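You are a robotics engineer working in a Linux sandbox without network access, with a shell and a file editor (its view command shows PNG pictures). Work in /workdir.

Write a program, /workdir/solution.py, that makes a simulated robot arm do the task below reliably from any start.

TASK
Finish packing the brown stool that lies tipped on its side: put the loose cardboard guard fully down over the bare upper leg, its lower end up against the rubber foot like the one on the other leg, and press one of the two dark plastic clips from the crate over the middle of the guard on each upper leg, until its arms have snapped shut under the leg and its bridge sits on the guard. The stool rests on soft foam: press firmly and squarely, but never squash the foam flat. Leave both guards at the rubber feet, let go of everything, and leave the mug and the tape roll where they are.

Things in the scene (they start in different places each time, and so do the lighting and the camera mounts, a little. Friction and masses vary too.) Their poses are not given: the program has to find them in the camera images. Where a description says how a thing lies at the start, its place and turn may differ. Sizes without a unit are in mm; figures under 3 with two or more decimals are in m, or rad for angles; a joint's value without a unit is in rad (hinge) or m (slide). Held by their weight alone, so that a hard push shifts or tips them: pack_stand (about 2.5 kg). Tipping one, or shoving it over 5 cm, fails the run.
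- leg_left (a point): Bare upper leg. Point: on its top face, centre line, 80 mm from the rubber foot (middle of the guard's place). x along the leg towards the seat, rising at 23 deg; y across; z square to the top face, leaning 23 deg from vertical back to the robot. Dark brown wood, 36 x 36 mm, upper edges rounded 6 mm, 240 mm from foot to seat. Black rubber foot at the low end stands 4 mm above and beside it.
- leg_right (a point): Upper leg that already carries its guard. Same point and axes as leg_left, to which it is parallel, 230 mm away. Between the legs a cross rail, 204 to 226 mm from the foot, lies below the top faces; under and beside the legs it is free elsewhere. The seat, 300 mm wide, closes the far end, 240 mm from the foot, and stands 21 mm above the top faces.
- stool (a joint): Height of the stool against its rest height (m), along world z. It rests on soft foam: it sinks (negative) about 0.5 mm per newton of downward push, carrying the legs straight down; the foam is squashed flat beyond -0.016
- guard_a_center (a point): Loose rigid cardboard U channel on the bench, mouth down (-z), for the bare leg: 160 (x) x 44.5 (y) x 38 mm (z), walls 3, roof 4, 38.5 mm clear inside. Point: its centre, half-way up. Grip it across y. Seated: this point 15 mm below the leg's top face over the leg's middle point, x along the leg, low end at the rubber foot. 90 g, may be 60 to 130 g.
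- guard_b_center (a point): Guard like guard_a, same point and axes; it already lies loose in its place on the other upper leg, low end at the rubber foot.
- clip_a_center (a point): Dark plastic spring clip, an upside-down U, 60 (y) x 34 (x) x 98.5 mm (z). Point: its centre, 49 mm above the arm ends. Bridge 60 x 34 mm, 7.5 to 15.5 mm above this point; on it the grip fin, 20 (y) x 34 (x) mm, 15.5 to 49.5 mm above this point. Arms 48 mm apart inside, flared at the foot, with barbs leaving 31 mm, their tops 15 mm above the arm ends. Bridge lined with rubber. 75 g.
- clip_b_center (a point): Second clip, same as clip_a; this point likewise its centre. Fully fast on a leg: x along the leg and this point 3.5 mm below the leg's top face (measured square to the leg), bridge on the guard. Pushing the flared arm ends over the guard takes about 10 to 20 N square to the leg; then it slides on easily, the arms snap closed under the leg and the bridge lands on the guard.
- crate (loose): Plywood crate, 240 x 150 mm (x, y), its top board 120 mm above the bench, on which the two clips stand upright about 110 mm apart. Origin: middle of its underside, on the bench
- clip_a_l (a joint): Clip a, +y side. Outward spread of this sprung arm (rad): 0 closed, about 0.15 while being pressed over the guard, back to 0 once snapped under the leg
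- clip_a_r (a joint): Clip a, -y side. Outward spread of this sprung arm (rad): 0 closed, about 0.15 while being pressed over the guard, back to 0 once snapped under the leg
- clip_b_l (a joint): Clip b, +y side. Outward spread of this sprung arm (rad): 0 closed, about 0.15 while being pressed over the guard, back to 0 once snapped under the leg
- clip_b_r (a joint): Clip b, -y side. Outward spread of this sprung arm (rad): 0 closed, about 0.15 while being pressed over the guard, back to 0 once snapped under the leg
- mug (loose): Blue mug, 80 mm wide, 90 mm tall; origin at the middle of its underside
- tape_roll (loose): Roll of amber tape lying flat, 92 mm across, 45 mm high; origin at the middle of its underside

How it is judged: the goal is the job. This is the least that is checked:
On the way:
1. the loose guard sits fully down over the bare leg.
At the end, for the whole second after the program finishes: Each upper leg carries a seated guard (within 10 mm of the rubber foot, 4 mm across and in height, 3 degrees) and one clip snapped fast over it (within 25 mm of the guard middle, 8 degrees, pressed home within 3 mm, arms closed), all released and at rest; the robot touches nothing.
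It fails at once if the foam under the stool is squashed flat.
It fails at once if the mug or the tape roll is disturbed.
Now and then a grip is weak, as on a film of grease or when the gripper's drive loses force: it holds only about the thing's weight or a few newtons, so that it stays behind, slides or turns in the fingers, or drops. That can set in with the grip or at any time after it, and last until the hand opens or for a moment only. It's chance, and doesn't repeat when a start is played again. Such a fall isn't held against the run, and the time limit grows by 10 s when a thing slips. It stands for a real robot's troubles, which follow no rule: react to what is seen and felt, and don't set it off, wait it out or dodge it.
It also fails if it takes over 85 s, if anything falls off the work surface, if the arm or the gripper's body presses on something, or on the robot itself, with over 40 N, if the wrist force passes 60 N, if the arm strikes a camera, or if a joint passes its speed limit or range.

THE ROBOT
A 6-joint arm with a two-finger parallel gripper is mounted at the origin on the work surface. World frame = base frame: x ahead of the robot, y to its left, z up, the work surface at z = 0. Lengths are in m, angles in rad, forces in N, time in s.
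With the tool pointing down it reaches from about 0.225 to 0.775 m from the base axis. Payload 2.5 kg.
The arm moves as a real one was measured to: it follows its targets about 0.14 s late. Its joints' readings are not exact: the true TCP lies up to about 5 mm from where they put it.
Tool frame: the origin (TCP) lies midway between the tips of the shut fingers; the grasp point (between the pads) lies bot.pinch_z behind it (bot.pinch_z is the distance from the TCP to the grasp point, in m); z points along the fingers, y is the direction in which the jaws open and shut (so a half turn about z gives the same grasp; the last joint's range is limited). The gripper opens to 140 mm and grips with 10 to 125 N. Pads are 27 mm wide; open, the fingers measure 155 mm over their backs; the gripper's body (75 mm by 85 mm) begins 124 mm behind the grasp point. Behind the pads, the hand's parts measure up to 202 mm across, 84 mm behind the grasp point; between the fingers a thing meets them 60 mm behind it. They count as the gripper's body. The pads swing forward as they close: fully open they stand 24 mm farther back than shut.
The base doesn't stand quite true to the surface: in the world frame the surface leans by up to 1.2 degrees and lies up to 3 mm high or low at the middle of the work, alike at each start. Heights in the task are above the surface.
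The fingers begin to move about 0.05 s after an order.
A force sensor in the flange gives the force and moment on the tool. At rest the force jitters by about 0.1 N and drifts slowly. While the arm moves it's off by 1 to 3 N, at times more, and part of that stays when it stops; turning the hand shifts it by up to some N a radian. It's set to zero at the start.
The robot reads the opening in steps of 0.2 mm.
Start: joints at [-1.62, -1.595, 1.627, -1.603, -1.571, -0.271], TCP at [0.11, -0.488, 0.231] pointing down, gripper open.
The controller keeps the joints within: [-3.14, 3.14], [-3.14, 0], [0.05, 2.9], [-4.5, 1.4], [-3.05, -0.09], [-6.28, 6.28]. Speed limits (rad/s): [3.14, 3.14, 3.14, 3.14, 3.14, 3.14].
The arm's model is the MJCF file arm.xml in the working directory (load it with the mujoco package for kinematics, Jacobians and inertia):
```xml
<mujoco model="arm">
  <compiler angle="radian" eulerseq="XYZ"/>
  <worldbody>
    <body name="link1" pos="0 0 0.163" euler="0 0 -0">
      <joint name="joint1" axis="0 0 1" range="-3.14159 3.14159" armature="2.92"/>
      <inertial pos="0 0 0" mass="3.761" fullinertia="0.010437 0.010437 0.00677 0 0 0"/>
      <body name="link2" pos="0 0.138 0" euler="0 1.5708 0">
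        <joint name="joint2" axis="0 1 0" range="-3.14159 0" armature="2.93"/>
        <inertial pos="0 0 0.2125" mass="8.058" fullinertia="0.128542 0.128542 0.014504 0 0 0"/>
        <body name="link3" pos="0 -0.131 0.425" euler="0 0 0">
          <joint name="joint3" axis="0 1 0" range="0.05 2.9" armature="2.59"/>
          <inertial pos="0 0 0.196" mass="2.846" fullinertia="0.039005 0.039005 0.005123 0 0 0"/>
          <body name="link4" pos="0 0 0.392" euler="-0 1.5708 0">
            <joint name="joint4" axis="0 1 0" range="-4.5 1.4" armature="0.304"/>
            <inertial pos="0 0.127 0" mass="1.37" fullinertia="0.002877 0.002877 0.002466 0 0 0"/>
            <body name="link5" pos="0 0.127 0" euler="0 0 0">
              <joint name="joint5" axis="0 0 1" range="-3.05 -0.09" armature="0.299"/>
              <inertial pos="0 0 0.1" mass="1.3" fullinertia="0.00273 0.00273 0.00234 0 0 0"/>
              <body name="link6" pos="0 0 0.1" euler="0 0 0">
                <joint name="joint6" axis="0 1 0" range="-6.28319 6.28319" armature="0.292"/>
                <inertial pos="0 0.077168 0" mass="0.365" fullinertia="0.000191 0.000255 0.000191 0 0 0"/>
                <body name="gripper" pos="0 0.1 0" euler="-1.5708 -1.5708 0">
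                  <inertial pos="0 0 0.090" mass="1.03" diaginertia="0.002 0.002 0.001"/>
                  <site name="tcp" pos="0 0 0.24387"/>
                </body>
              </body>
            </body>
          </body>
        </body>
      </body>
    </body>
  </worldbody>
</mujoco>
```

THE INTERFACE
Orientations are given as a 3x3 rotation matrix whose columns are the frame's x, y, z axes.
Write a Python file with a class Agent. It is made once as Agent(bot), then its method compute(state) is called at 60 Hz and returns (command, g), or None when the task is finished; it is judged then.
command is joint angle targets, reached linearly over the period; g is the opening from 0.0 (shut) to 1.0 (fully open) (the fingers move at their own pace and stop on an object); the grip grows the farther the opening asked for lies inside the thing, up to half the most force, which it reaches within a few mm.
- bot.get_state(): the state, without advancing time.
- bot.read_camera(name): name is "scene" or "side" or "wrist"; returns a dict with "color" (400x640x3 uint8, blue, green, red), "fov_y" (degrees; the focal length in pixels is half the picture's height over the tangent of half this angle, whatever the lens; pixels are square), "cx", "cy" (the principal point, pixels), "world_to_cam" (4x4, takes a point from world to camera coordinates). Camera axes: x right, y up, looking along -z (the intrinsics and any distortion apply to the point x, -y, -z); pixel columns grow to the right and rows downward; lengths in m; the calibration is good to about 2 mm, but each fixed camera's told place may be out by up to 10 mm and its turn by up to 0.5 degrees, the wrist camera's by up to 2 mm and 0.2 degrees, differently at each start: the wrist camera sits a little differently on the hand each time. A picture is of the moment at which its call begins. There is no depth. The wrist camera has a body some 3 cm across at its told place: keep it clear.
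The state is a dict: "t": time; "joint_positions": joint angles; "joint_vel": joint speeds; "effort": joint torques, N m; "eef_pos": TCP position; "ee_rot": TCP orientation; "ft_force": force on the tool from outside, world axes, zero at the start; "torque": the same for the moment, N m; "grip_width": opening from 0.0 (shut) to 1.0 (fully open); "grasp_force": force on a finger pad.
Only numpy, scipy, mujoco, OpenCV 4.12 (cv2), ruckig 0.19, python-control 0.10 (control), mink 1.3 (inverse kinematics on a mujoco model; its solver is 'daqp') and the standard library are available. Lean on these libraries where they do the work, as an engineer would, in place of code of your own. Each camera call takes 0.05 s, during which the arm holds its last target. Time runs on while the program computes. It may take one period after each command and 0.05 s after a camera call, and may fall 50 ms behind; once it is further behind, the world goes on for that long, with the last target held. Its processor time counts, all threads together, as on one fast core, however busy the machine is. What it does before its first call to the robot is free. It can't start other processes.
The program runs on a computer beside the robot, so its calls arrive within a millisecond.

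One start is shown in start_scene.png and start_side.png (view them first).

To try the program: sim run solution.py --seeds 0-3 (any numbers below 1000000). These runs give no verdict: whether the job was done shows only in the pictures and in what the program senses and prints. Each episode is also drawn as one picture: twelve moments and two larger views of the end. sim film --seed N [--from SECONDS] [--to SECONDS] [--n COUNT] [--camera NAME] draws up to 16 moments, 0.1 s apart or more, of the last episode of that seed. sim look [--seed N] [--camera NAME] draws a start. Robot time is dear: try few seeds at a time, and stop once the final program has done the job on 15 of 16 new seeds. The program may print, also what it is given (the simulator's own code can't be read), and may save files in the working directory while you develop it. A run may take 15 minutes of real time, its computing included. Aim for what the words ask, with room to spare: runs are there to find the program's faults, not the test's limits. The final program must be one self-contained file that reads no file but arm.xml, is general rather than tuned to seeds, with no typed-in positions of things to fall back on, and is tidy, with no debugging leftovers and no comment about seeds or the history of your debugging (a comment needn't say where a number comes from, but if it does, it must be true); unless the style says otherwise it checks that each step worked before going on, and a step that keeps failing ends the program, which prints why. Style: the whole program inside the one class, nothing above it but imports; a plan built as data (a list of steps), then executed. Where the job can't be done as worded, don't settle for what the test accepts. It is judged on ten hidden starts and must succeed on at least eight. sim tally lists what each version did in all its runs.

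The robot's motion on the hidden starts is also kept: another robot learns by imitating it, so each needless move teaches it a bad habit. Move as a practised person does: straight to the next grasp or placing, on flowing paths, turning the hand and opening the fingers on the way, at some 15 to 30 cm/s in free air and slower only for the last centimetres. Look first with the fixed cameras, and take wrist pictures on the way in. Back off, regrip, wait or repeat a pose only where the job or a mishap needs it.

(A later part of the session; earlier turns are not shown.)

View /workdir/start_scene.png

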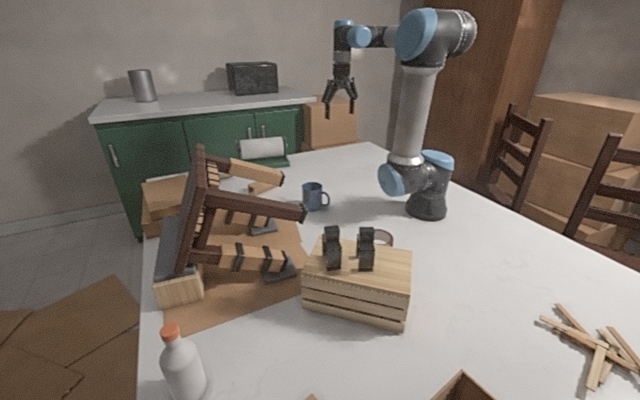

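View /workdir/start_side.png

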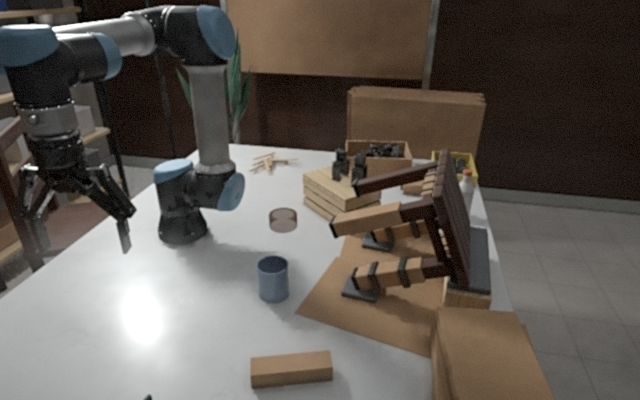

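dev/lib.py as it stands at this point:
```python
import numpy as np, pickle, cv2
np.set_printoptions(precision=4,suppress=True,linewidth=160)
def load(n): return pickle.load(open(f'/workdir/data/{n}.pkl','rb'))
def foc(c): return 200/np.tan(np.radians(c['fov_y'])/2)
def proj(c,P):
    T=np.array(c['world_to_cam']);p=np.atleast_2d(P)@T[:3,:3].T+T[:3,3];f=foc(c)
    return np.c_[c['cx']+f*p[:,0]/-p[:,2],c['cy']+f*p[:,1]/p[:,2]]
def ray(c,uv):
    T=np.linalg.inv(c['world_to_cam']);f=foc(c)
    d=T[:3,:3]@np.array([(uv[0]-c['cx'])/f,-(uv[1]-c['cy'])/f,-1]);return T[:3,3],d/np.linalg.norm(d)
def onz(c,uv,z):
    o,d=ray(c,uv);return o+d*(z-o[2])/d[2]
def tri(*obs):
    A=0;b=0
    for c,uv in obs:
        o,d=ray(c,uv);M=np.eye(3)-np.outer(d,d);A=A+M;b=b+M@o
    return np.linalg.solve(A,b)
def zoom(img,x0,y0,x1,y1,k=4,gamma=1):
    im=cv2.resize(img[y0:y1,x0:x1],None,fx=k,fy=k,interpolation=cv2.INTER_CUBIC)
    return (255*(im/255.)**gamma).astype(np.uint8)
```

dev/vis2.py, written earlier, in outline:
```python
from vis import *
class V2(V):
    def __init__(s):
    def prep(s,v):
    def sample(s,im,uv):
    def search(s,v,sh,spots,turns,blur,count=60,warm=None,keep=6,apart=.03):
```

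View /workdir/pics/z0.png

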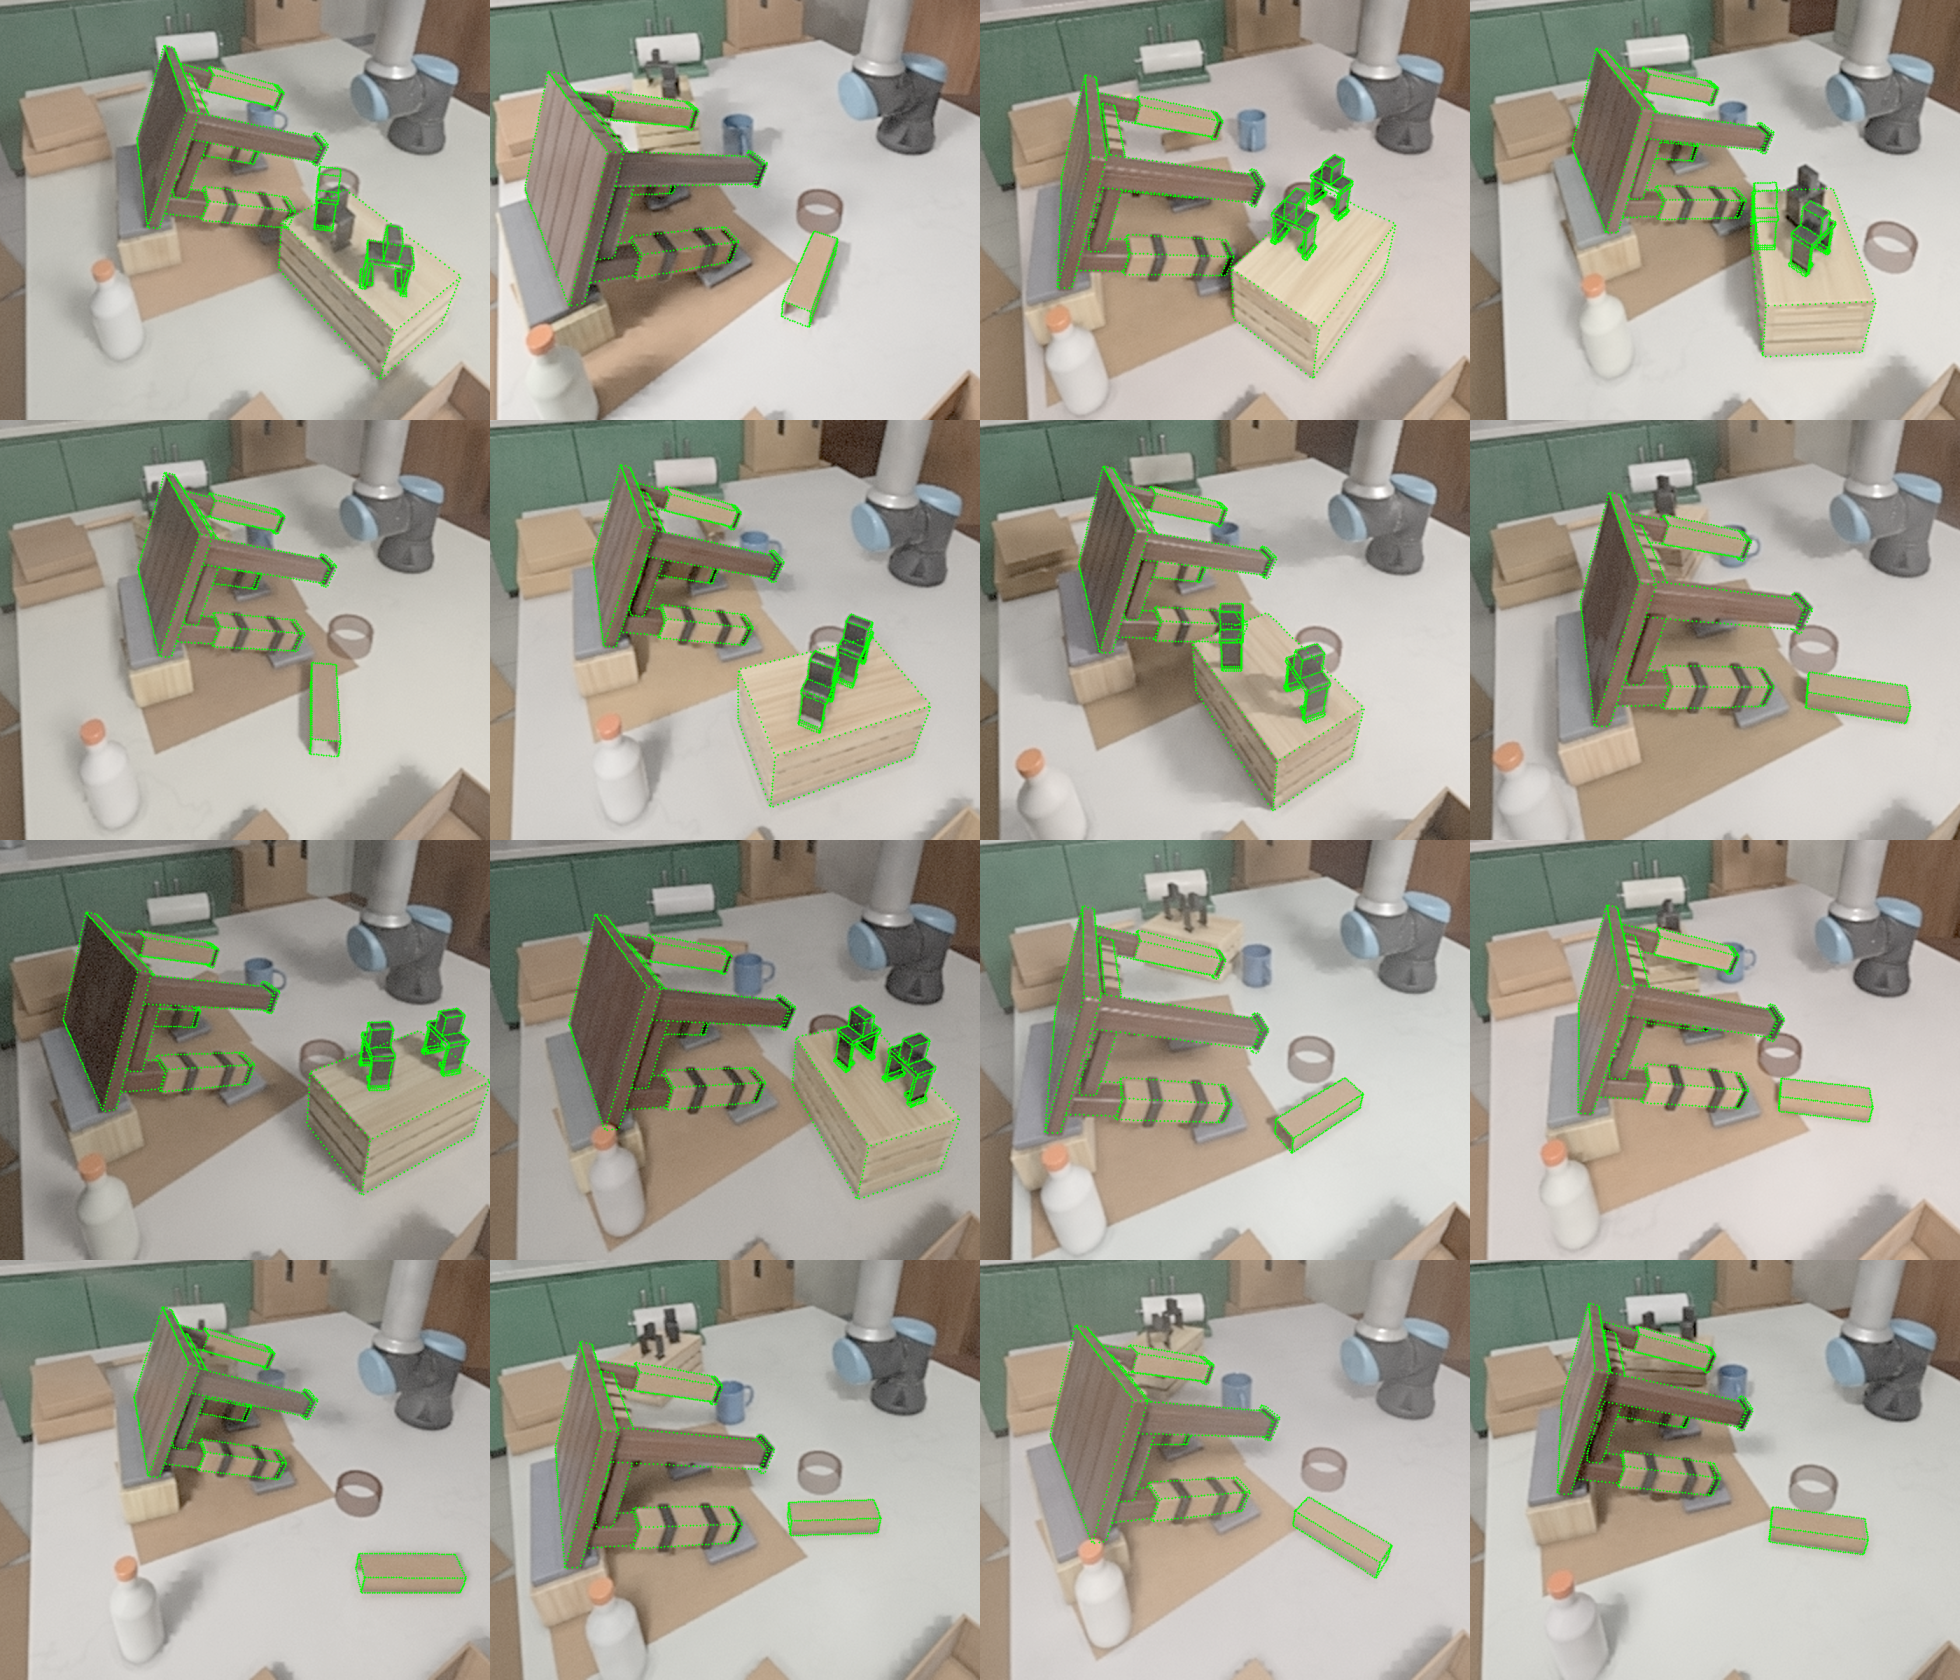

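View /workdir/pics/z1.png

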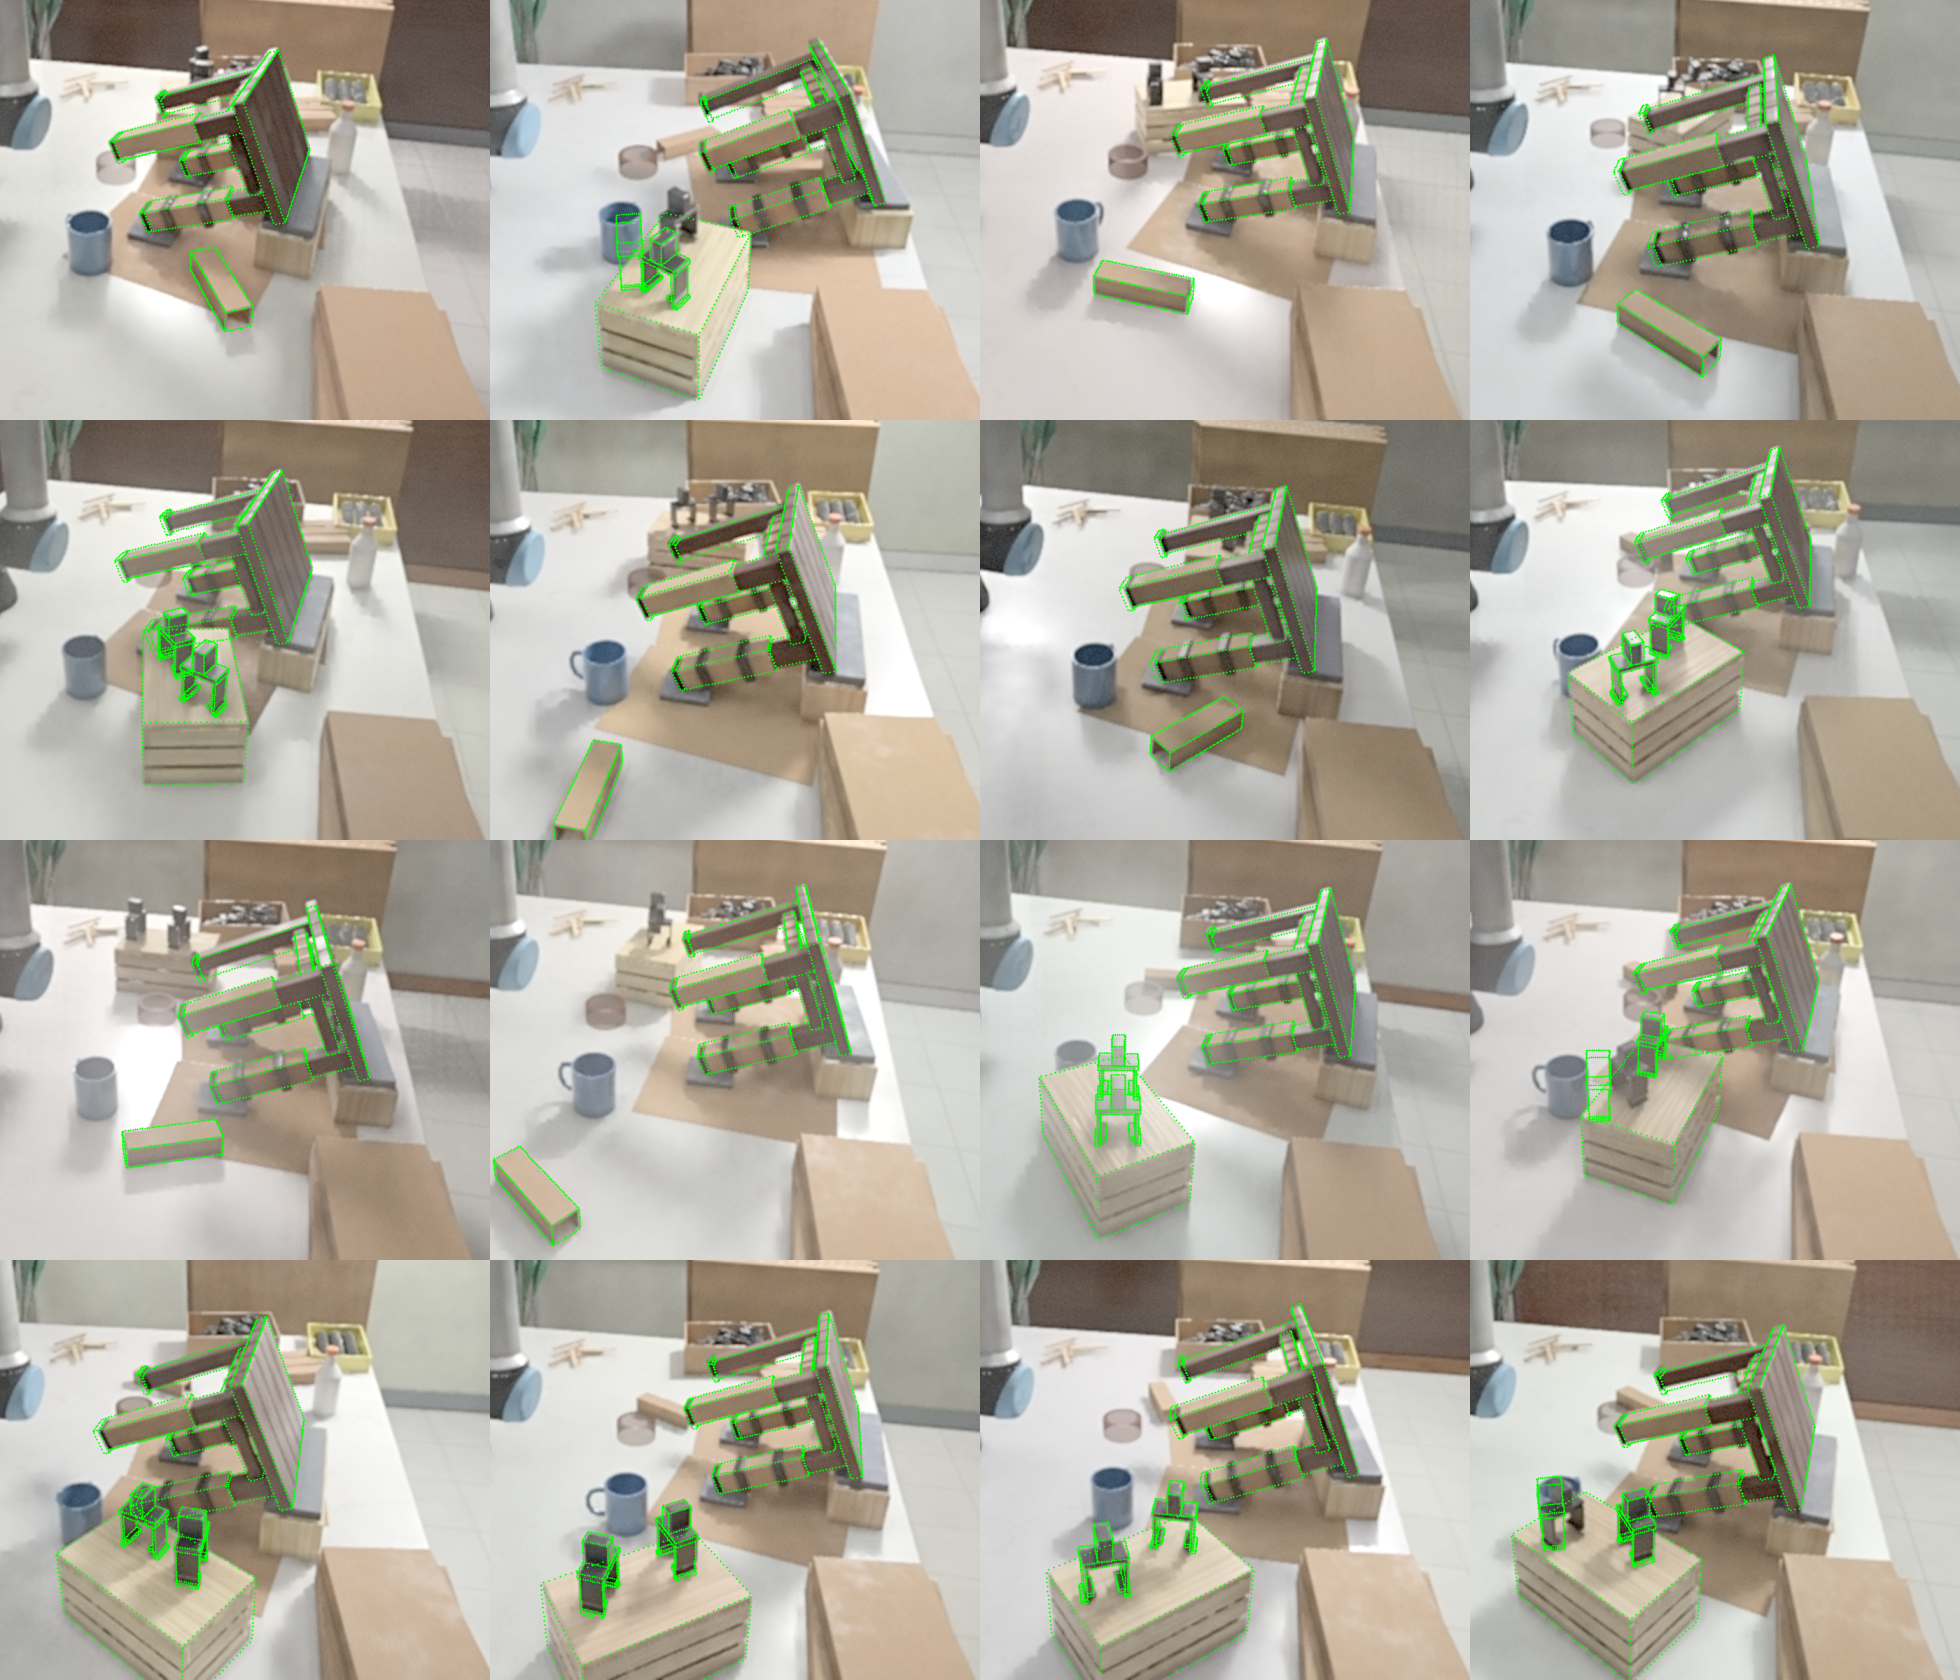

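```bash
cd /workdir/dev; cat > t3.py <<'E'
from lib import *; from vis2 import *
s=V2();ims=[]
def hand(st):
    T=np.eye(4);T[:3,:3]=st['ee_rot']@np.diag([1,-1,-1]);T[:3,3]=st['eef_pos'];return T
def pads(w):
    h=w*70;b=100*(.9988-np.sqrt(1-(h/100-.049)**2))
    return s.shape([(-13.5,13.5,h,h+7.5,b,b+65),(-13.5,13.5,-h-7.5,-h,b,b+65)],1.5)
P=load('survey')['pics']
A=[]
for c,st in [(load(f'start{k}')['wrist'],load(f'start{k}')['state']) for k in range(16)]+[(p,p['state']) for p in P[7:]]:
    v=s.view(c);v.free[262:]=0;H=hand(st);sh=pads(st['grip_width'])
    T,q,n=s.fit([v],sh,H,[.003]*3+[0]*3,(6,4,2,2));print(round(st['grip_width']*140,1),par(np.linalg.inv(H)@T)[:3],round(q,2),n);A.append(par(np.linalg.inv(H)@T)[:3])
    ims.append(draw(s,v,[(sh,T)],5,.5)[1030:1480,700:2500])
print(np.mean(A[:16],0),np.std(A[:16],0))
cv2.imwrite('../pics/z.png',np.vstack([ims[0],ims[2],ims[18],ims[20]]))
L=load('survey')['log']
t=np.array([l[0]['t'] for l in L]);p=np.array([l[0]['eef_pos'] for l in L]);c=np.array([l[1][:3] for l in L]);F=np.array([l[0]['ft_force'] for l in L])
for i in range(160,190): print(round(t[i],3),round(np.linalg.norm(c[i]-c[i-1])*60,3),round(np.linalg.norm(p[i]-p[i-1])/(t[i]-t[i-1]),3),F[i])
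for i in np.flatnonzero(np.diff(t)>.03): print((p[i]-c[i])*1e3,F[i],L[i][0]['torque'])
g=np.array([l[3] for l in L]);i=np.flatnonzero(g<1)[0];print([round(l[0]['grip_width']*140,1) for l in L[i:i+60:3]])
def line(img,a,b):
    a,b=np.array(a,float),np.array(b,float);u=np.linspace(0,1,60);n=(b-a)[::-1]*[1,-1]/np.linalg.norm(b-a);o=np.arange(-8,8.1,.25)
    g=(a+u[:,None,None]*(b-a)+o[:,None]*n).astype(np.float32);pr=cv2.remap(cv2.GaussianBlur(img.astype(np.float32),(0,0),1),g,None,cv2.INTER_CUBIC).sum(2)
    e=o[np.abs(np.gradient(pr,axis=1)).argmax(1)];k=np.polyfit(2*u-1,e,2);print('sag',k[0],np.std(e-np.polyval(k,2*u-1)))
line(load('start2')['wrist']['color'],(632,90),(565,268));line(load('start1')['scene']['color'],(455,183),(635,281));line(load('start2')['side']['color'],(432,5),(424,70));line(P[3]['color'],(256,4),(217,215))
E
python t3.py
```

View /workdir/pics/z.png

```text
140.0 [-2.   -1.67  1.39] 0.63 198
140.0 [-1.67  0.27  2.22] 0.61 198
140.0 [-2.31 -1.34  1.49] 0.67 197
140.0 [-0.76 -1.01  2.58] 0.66 202
140.0 [-0.1  -0.91  0.23] 0.58 217
140.0 [ 0.58 -1.45  1.33] 0.58 218
140.0 [-1.04 -1.83  1.99] 0.62 202
140.0 [-0.98 -0.58  2.16] 0.66 202
140.0 [-1.44 -0.36  2.11] 0.69 198
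140.0 [-0.78 -1.84  2.43] 0.59 202
140.0 [-1.93  0.29  0.71] 0.71 202
140.0 [ 0.49  1.78 -3.22] 0.32 248
140.0 [-0.27 -0.69  3.48] 0.6 202
140.0 [-0.86 -2.05  2.79] 0.61 202
140.0 [-1.64 -1.39  2.1 ] 0.62 198
140.0 [-0.58  0.97  3.17] 0.62 202
140.0 [-1.87 -0.82  1.84] 0.63 202
44.9 [-1.75 -1.04  0.65] 0.65 278
20.1 [-1.79 -1.04 -0.3 ] 0.71 285
0.0 [-2.52 -1.36 -0.4 ] 0.68 218
56.0 [-1.65 -1.23  0.86] 0.7 276
56.0 [-1.32 -1.15  1.42] 0.69 276
56.0 [-2.01 -1.09  0.37] 0.68 276
[-0.9556 -0.7381  1.685 ] [0.8278 1.0576 1.5071]
2.767 0.185 0.121 [-0.4856  2.1358 -0.7968]
2.783 0.19 0.131 [-0.4344  1.5493 -1.2448]
2.8 0.195 0.137 [-1.2335  0.9297 -1.0596]
2.817 0.198 0.146 [-2.2034  0.0598 -0.8746]
2.833 0.201 0.152 [-1.9034  1.9952 -1.1996]
2.85 0.204 0.158 [-1.5242  1.8474 -0.0164]
2.867 0.206 0.166 [-1.2321  1.7265  0.4656]
2.883 0.207 0.171 [-1.7521  2.345  -0.2905]
2.9 0.208 0.177 [-1.4868  2.8193 -0.4722]
2.967 0.208 0.18 [1.1709 1.844  0.1986]
2.983 0.207 0.151 [ 1.04    2.4736 -0.9851]
3.0 0.206 0.135 [0.104  1.366  0.8229]
3.017 0.204 0.128 [-0.2746  0.9987  0.3404]
3.033 0.201 0.132 [-0.2626  0.7939  1.0315]
3.05 0.198 0.139 [-0.8608 -0.0485  1.0788]
3.067 0.195 0.149 [-1.2739  1.5781  0.6914]
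3.083 0.19 0.161 [-0.0977  1.4607  0.3152]
3.1 0.185 0.167 [-0.148   2.1591 -0.1808]
3.117 0.18 0.173 [-0.0843  2.3708  0.4442]
3.133 0.174 0.179 [-0.099   2.0009  1.2481]
3.15 0.168 0.181 [0.7913 1.3177 1.4518]
3.167 0.161 0.183 [0.0442 2.1331 0.3105]
3.183 0.154 0.184 [0.1464 1.317  0.8418]
3.2 0.146 0.183 [-1.1622  1.7203  0.4644]
3.217 0.138 0.181 [-0.2522  0.3414 -0.4394]
3.233 0.13 0.18 [ 0.0136 -0.1379 -0.3441]
3.25 0.121 0.175 [-0.8155  1.8737  0.1088]
3.267 0.113 0.17 [-0.6466  1.8541 -0.1492]
3.283 0.104 0.166 [ 0.3289  2.3629 -1.2529]
3.3 0.095 0.16 [-0.0687  1.323   0.5639]
[-0.0024 -0.001   0.0002] [0. 0. 0.] [-0.0001  0.0012  0.0009]
[ 0.0017 -0.0069  0.0253] [0.1589 1.0456 0.1029] [-0.0077  0.0006 -0.0052]
[-16.9402 -17.2529  14.9646] [-1.4868  2.8193 -0.4722] [-0.0448  0.0438 -0.011 ]
[-0.0145 -0.0001 -0.0098] [-1.1093  2.5391  0.8776] [-0.0328  0.0051 -0.0111]
[-0.0037 -0.0093 -0.0058] [-0.9339  2.2116  0.2334] [ 0.0366  0.3234 -0.0231]
[ 0.0004 -0.0102  0.002 ] [-1.4246  2.3461  0.4129] [ 0.1375  0.7346 -0.0265]
[ -4.8086 -29.8737  -0.0934] [-2.2668  0.8255  0.6272] [ 0.0569  0.753  -0.0448]
[-0.0002 -0.0075  0.0136] [-0.3849  1.6544  0.2612] [ 0.1418  0.7428 -0.0133]
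[-0.0049 -0.0109 -0.0162] [-0.8683  1.9811 -0.0115] [ 0.1438  0.7414 -0.0082]
[0.0133 0.0103 0.029 ] [0.8274 2.294  0.1664] [-0.0122  0.0233 -0.0036]
[ 0.0153 -0.0296  0.0155] [-0.7269  3.0678  0.079 ] [-0.005   0.0096 -0.0007]
[-0.012  -0.0009  0.0004] [-2.0258  3.7969  0.2778] [-0.0284 -0.0014 -0.0232]
[-0.0159  0.0061  0.0053] [-5.1658  1.8931 -0.7274] [-0.0205 -0.0095  0.0323]
[140.0, 140.0, 130.1, 117.7, 105.2, 92.6, 80.2, 67.6, 55.2, 45.5, 44.9, 44.9, 44.9, 44.9, 44.9, 44.9, 44.9, 44.9, 44.9, 44.9]
sag 0.42851831041776917 0.5931844106632296
sag -1.3306072662703536 4.260626163986058
sag 0.10985709303597799 0.27007088661084194
sag -0.022509356935757095 0.25946961254185125
```

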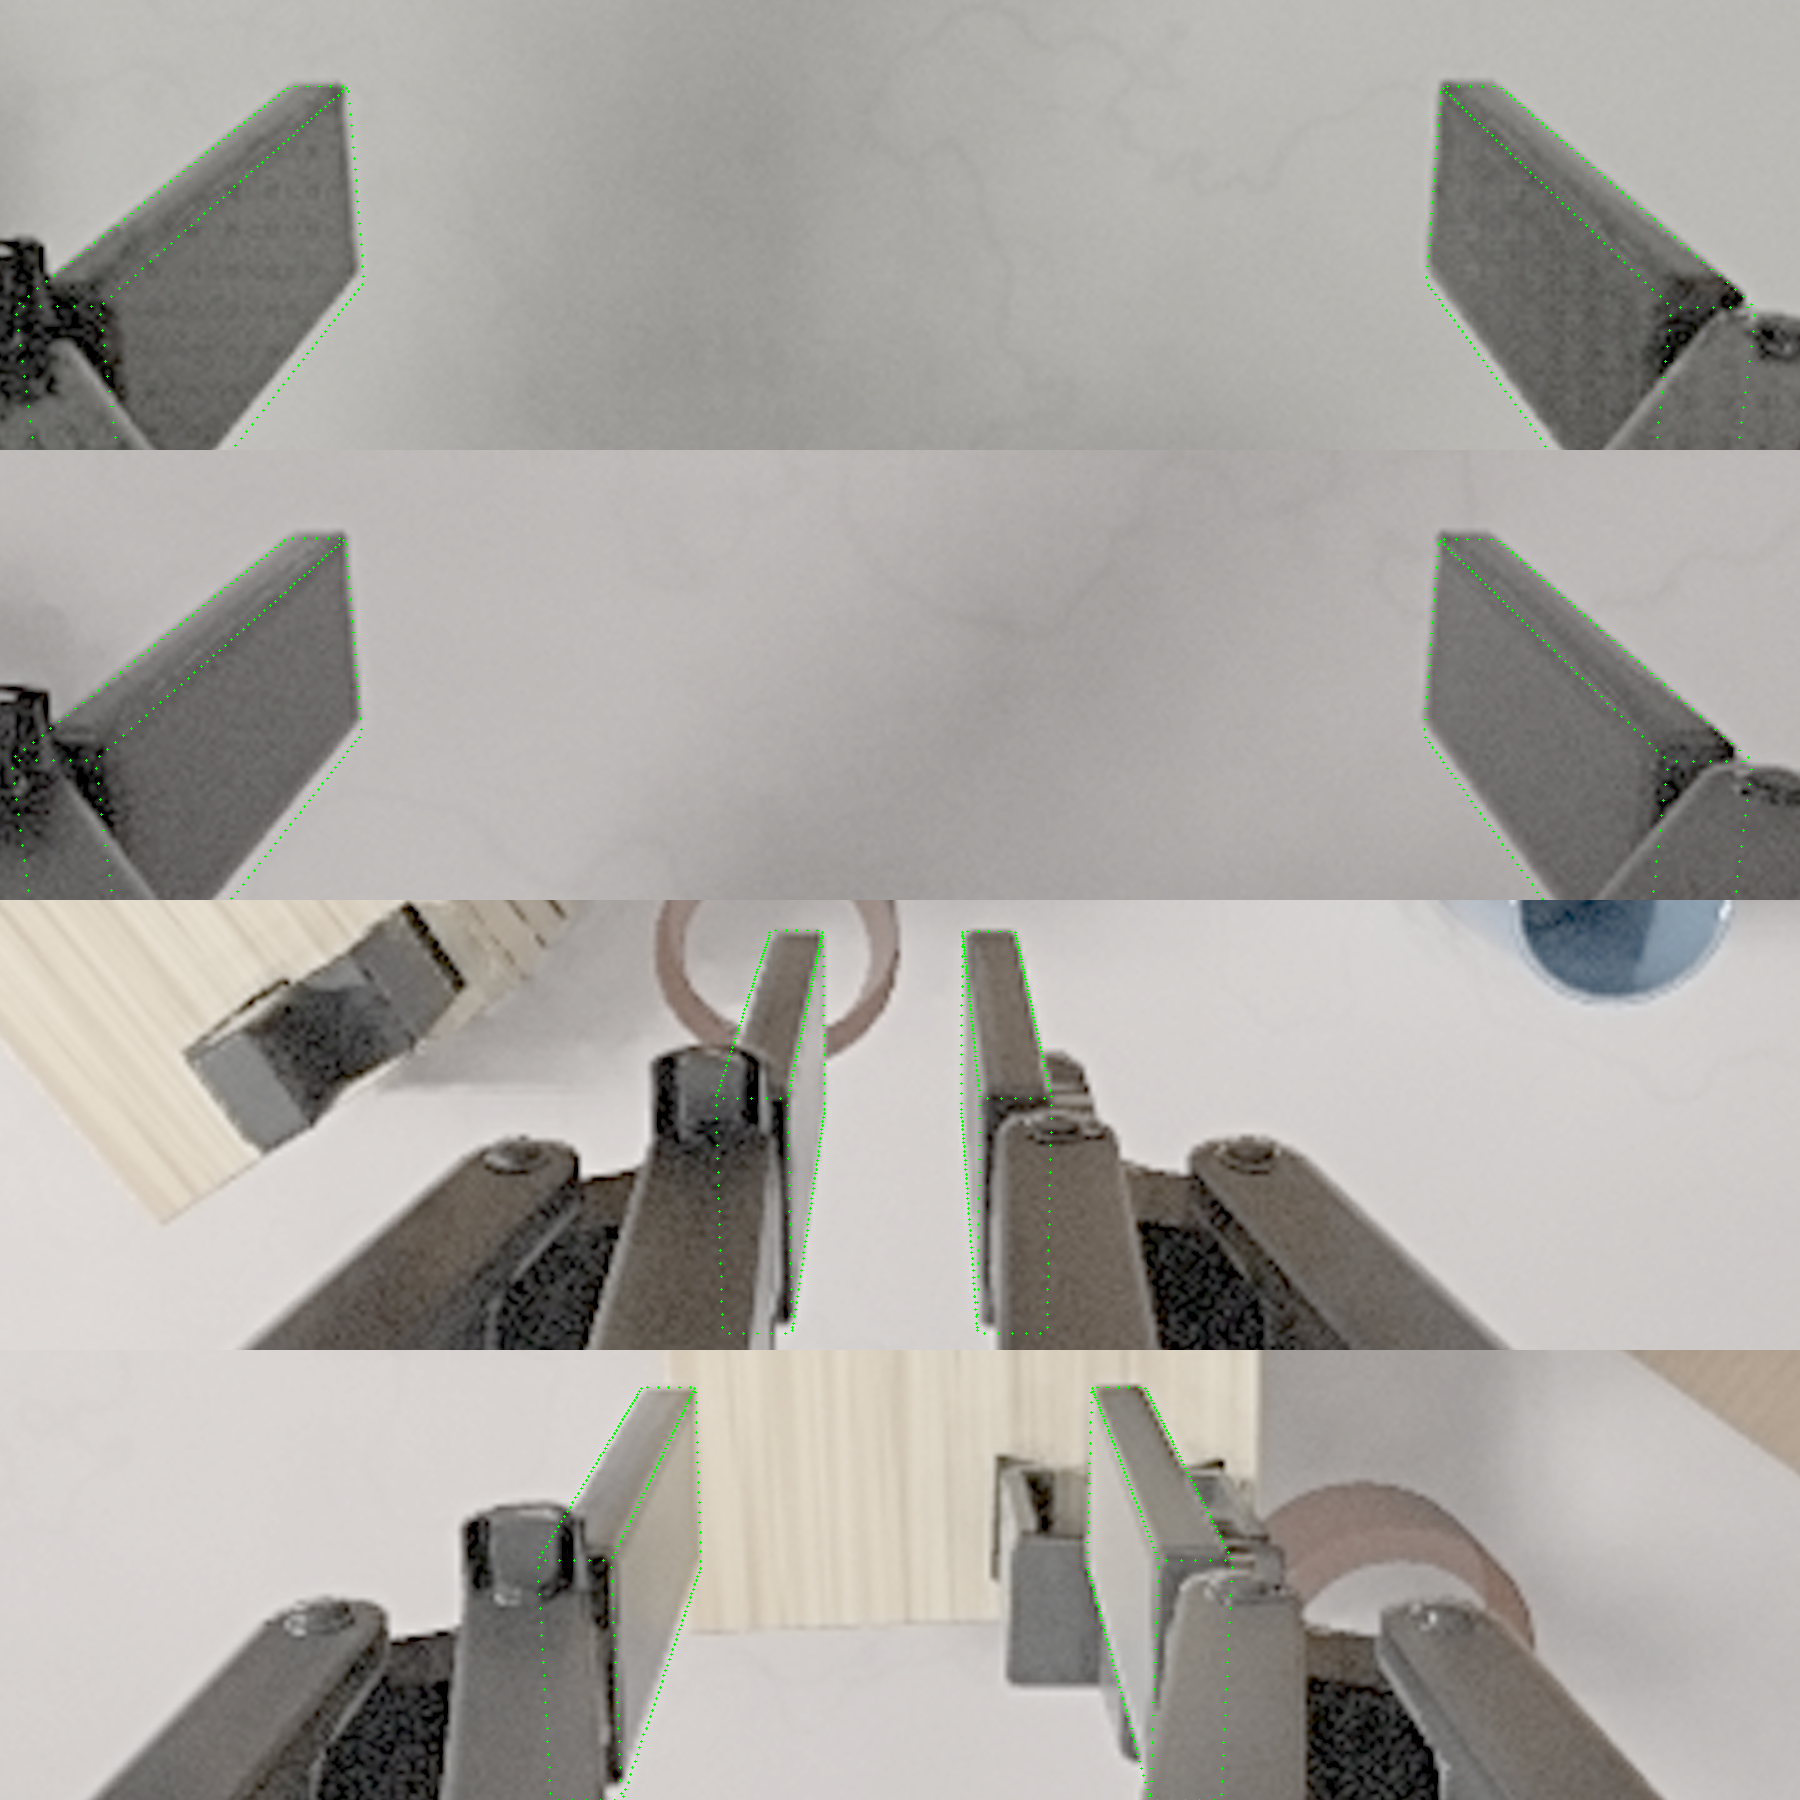

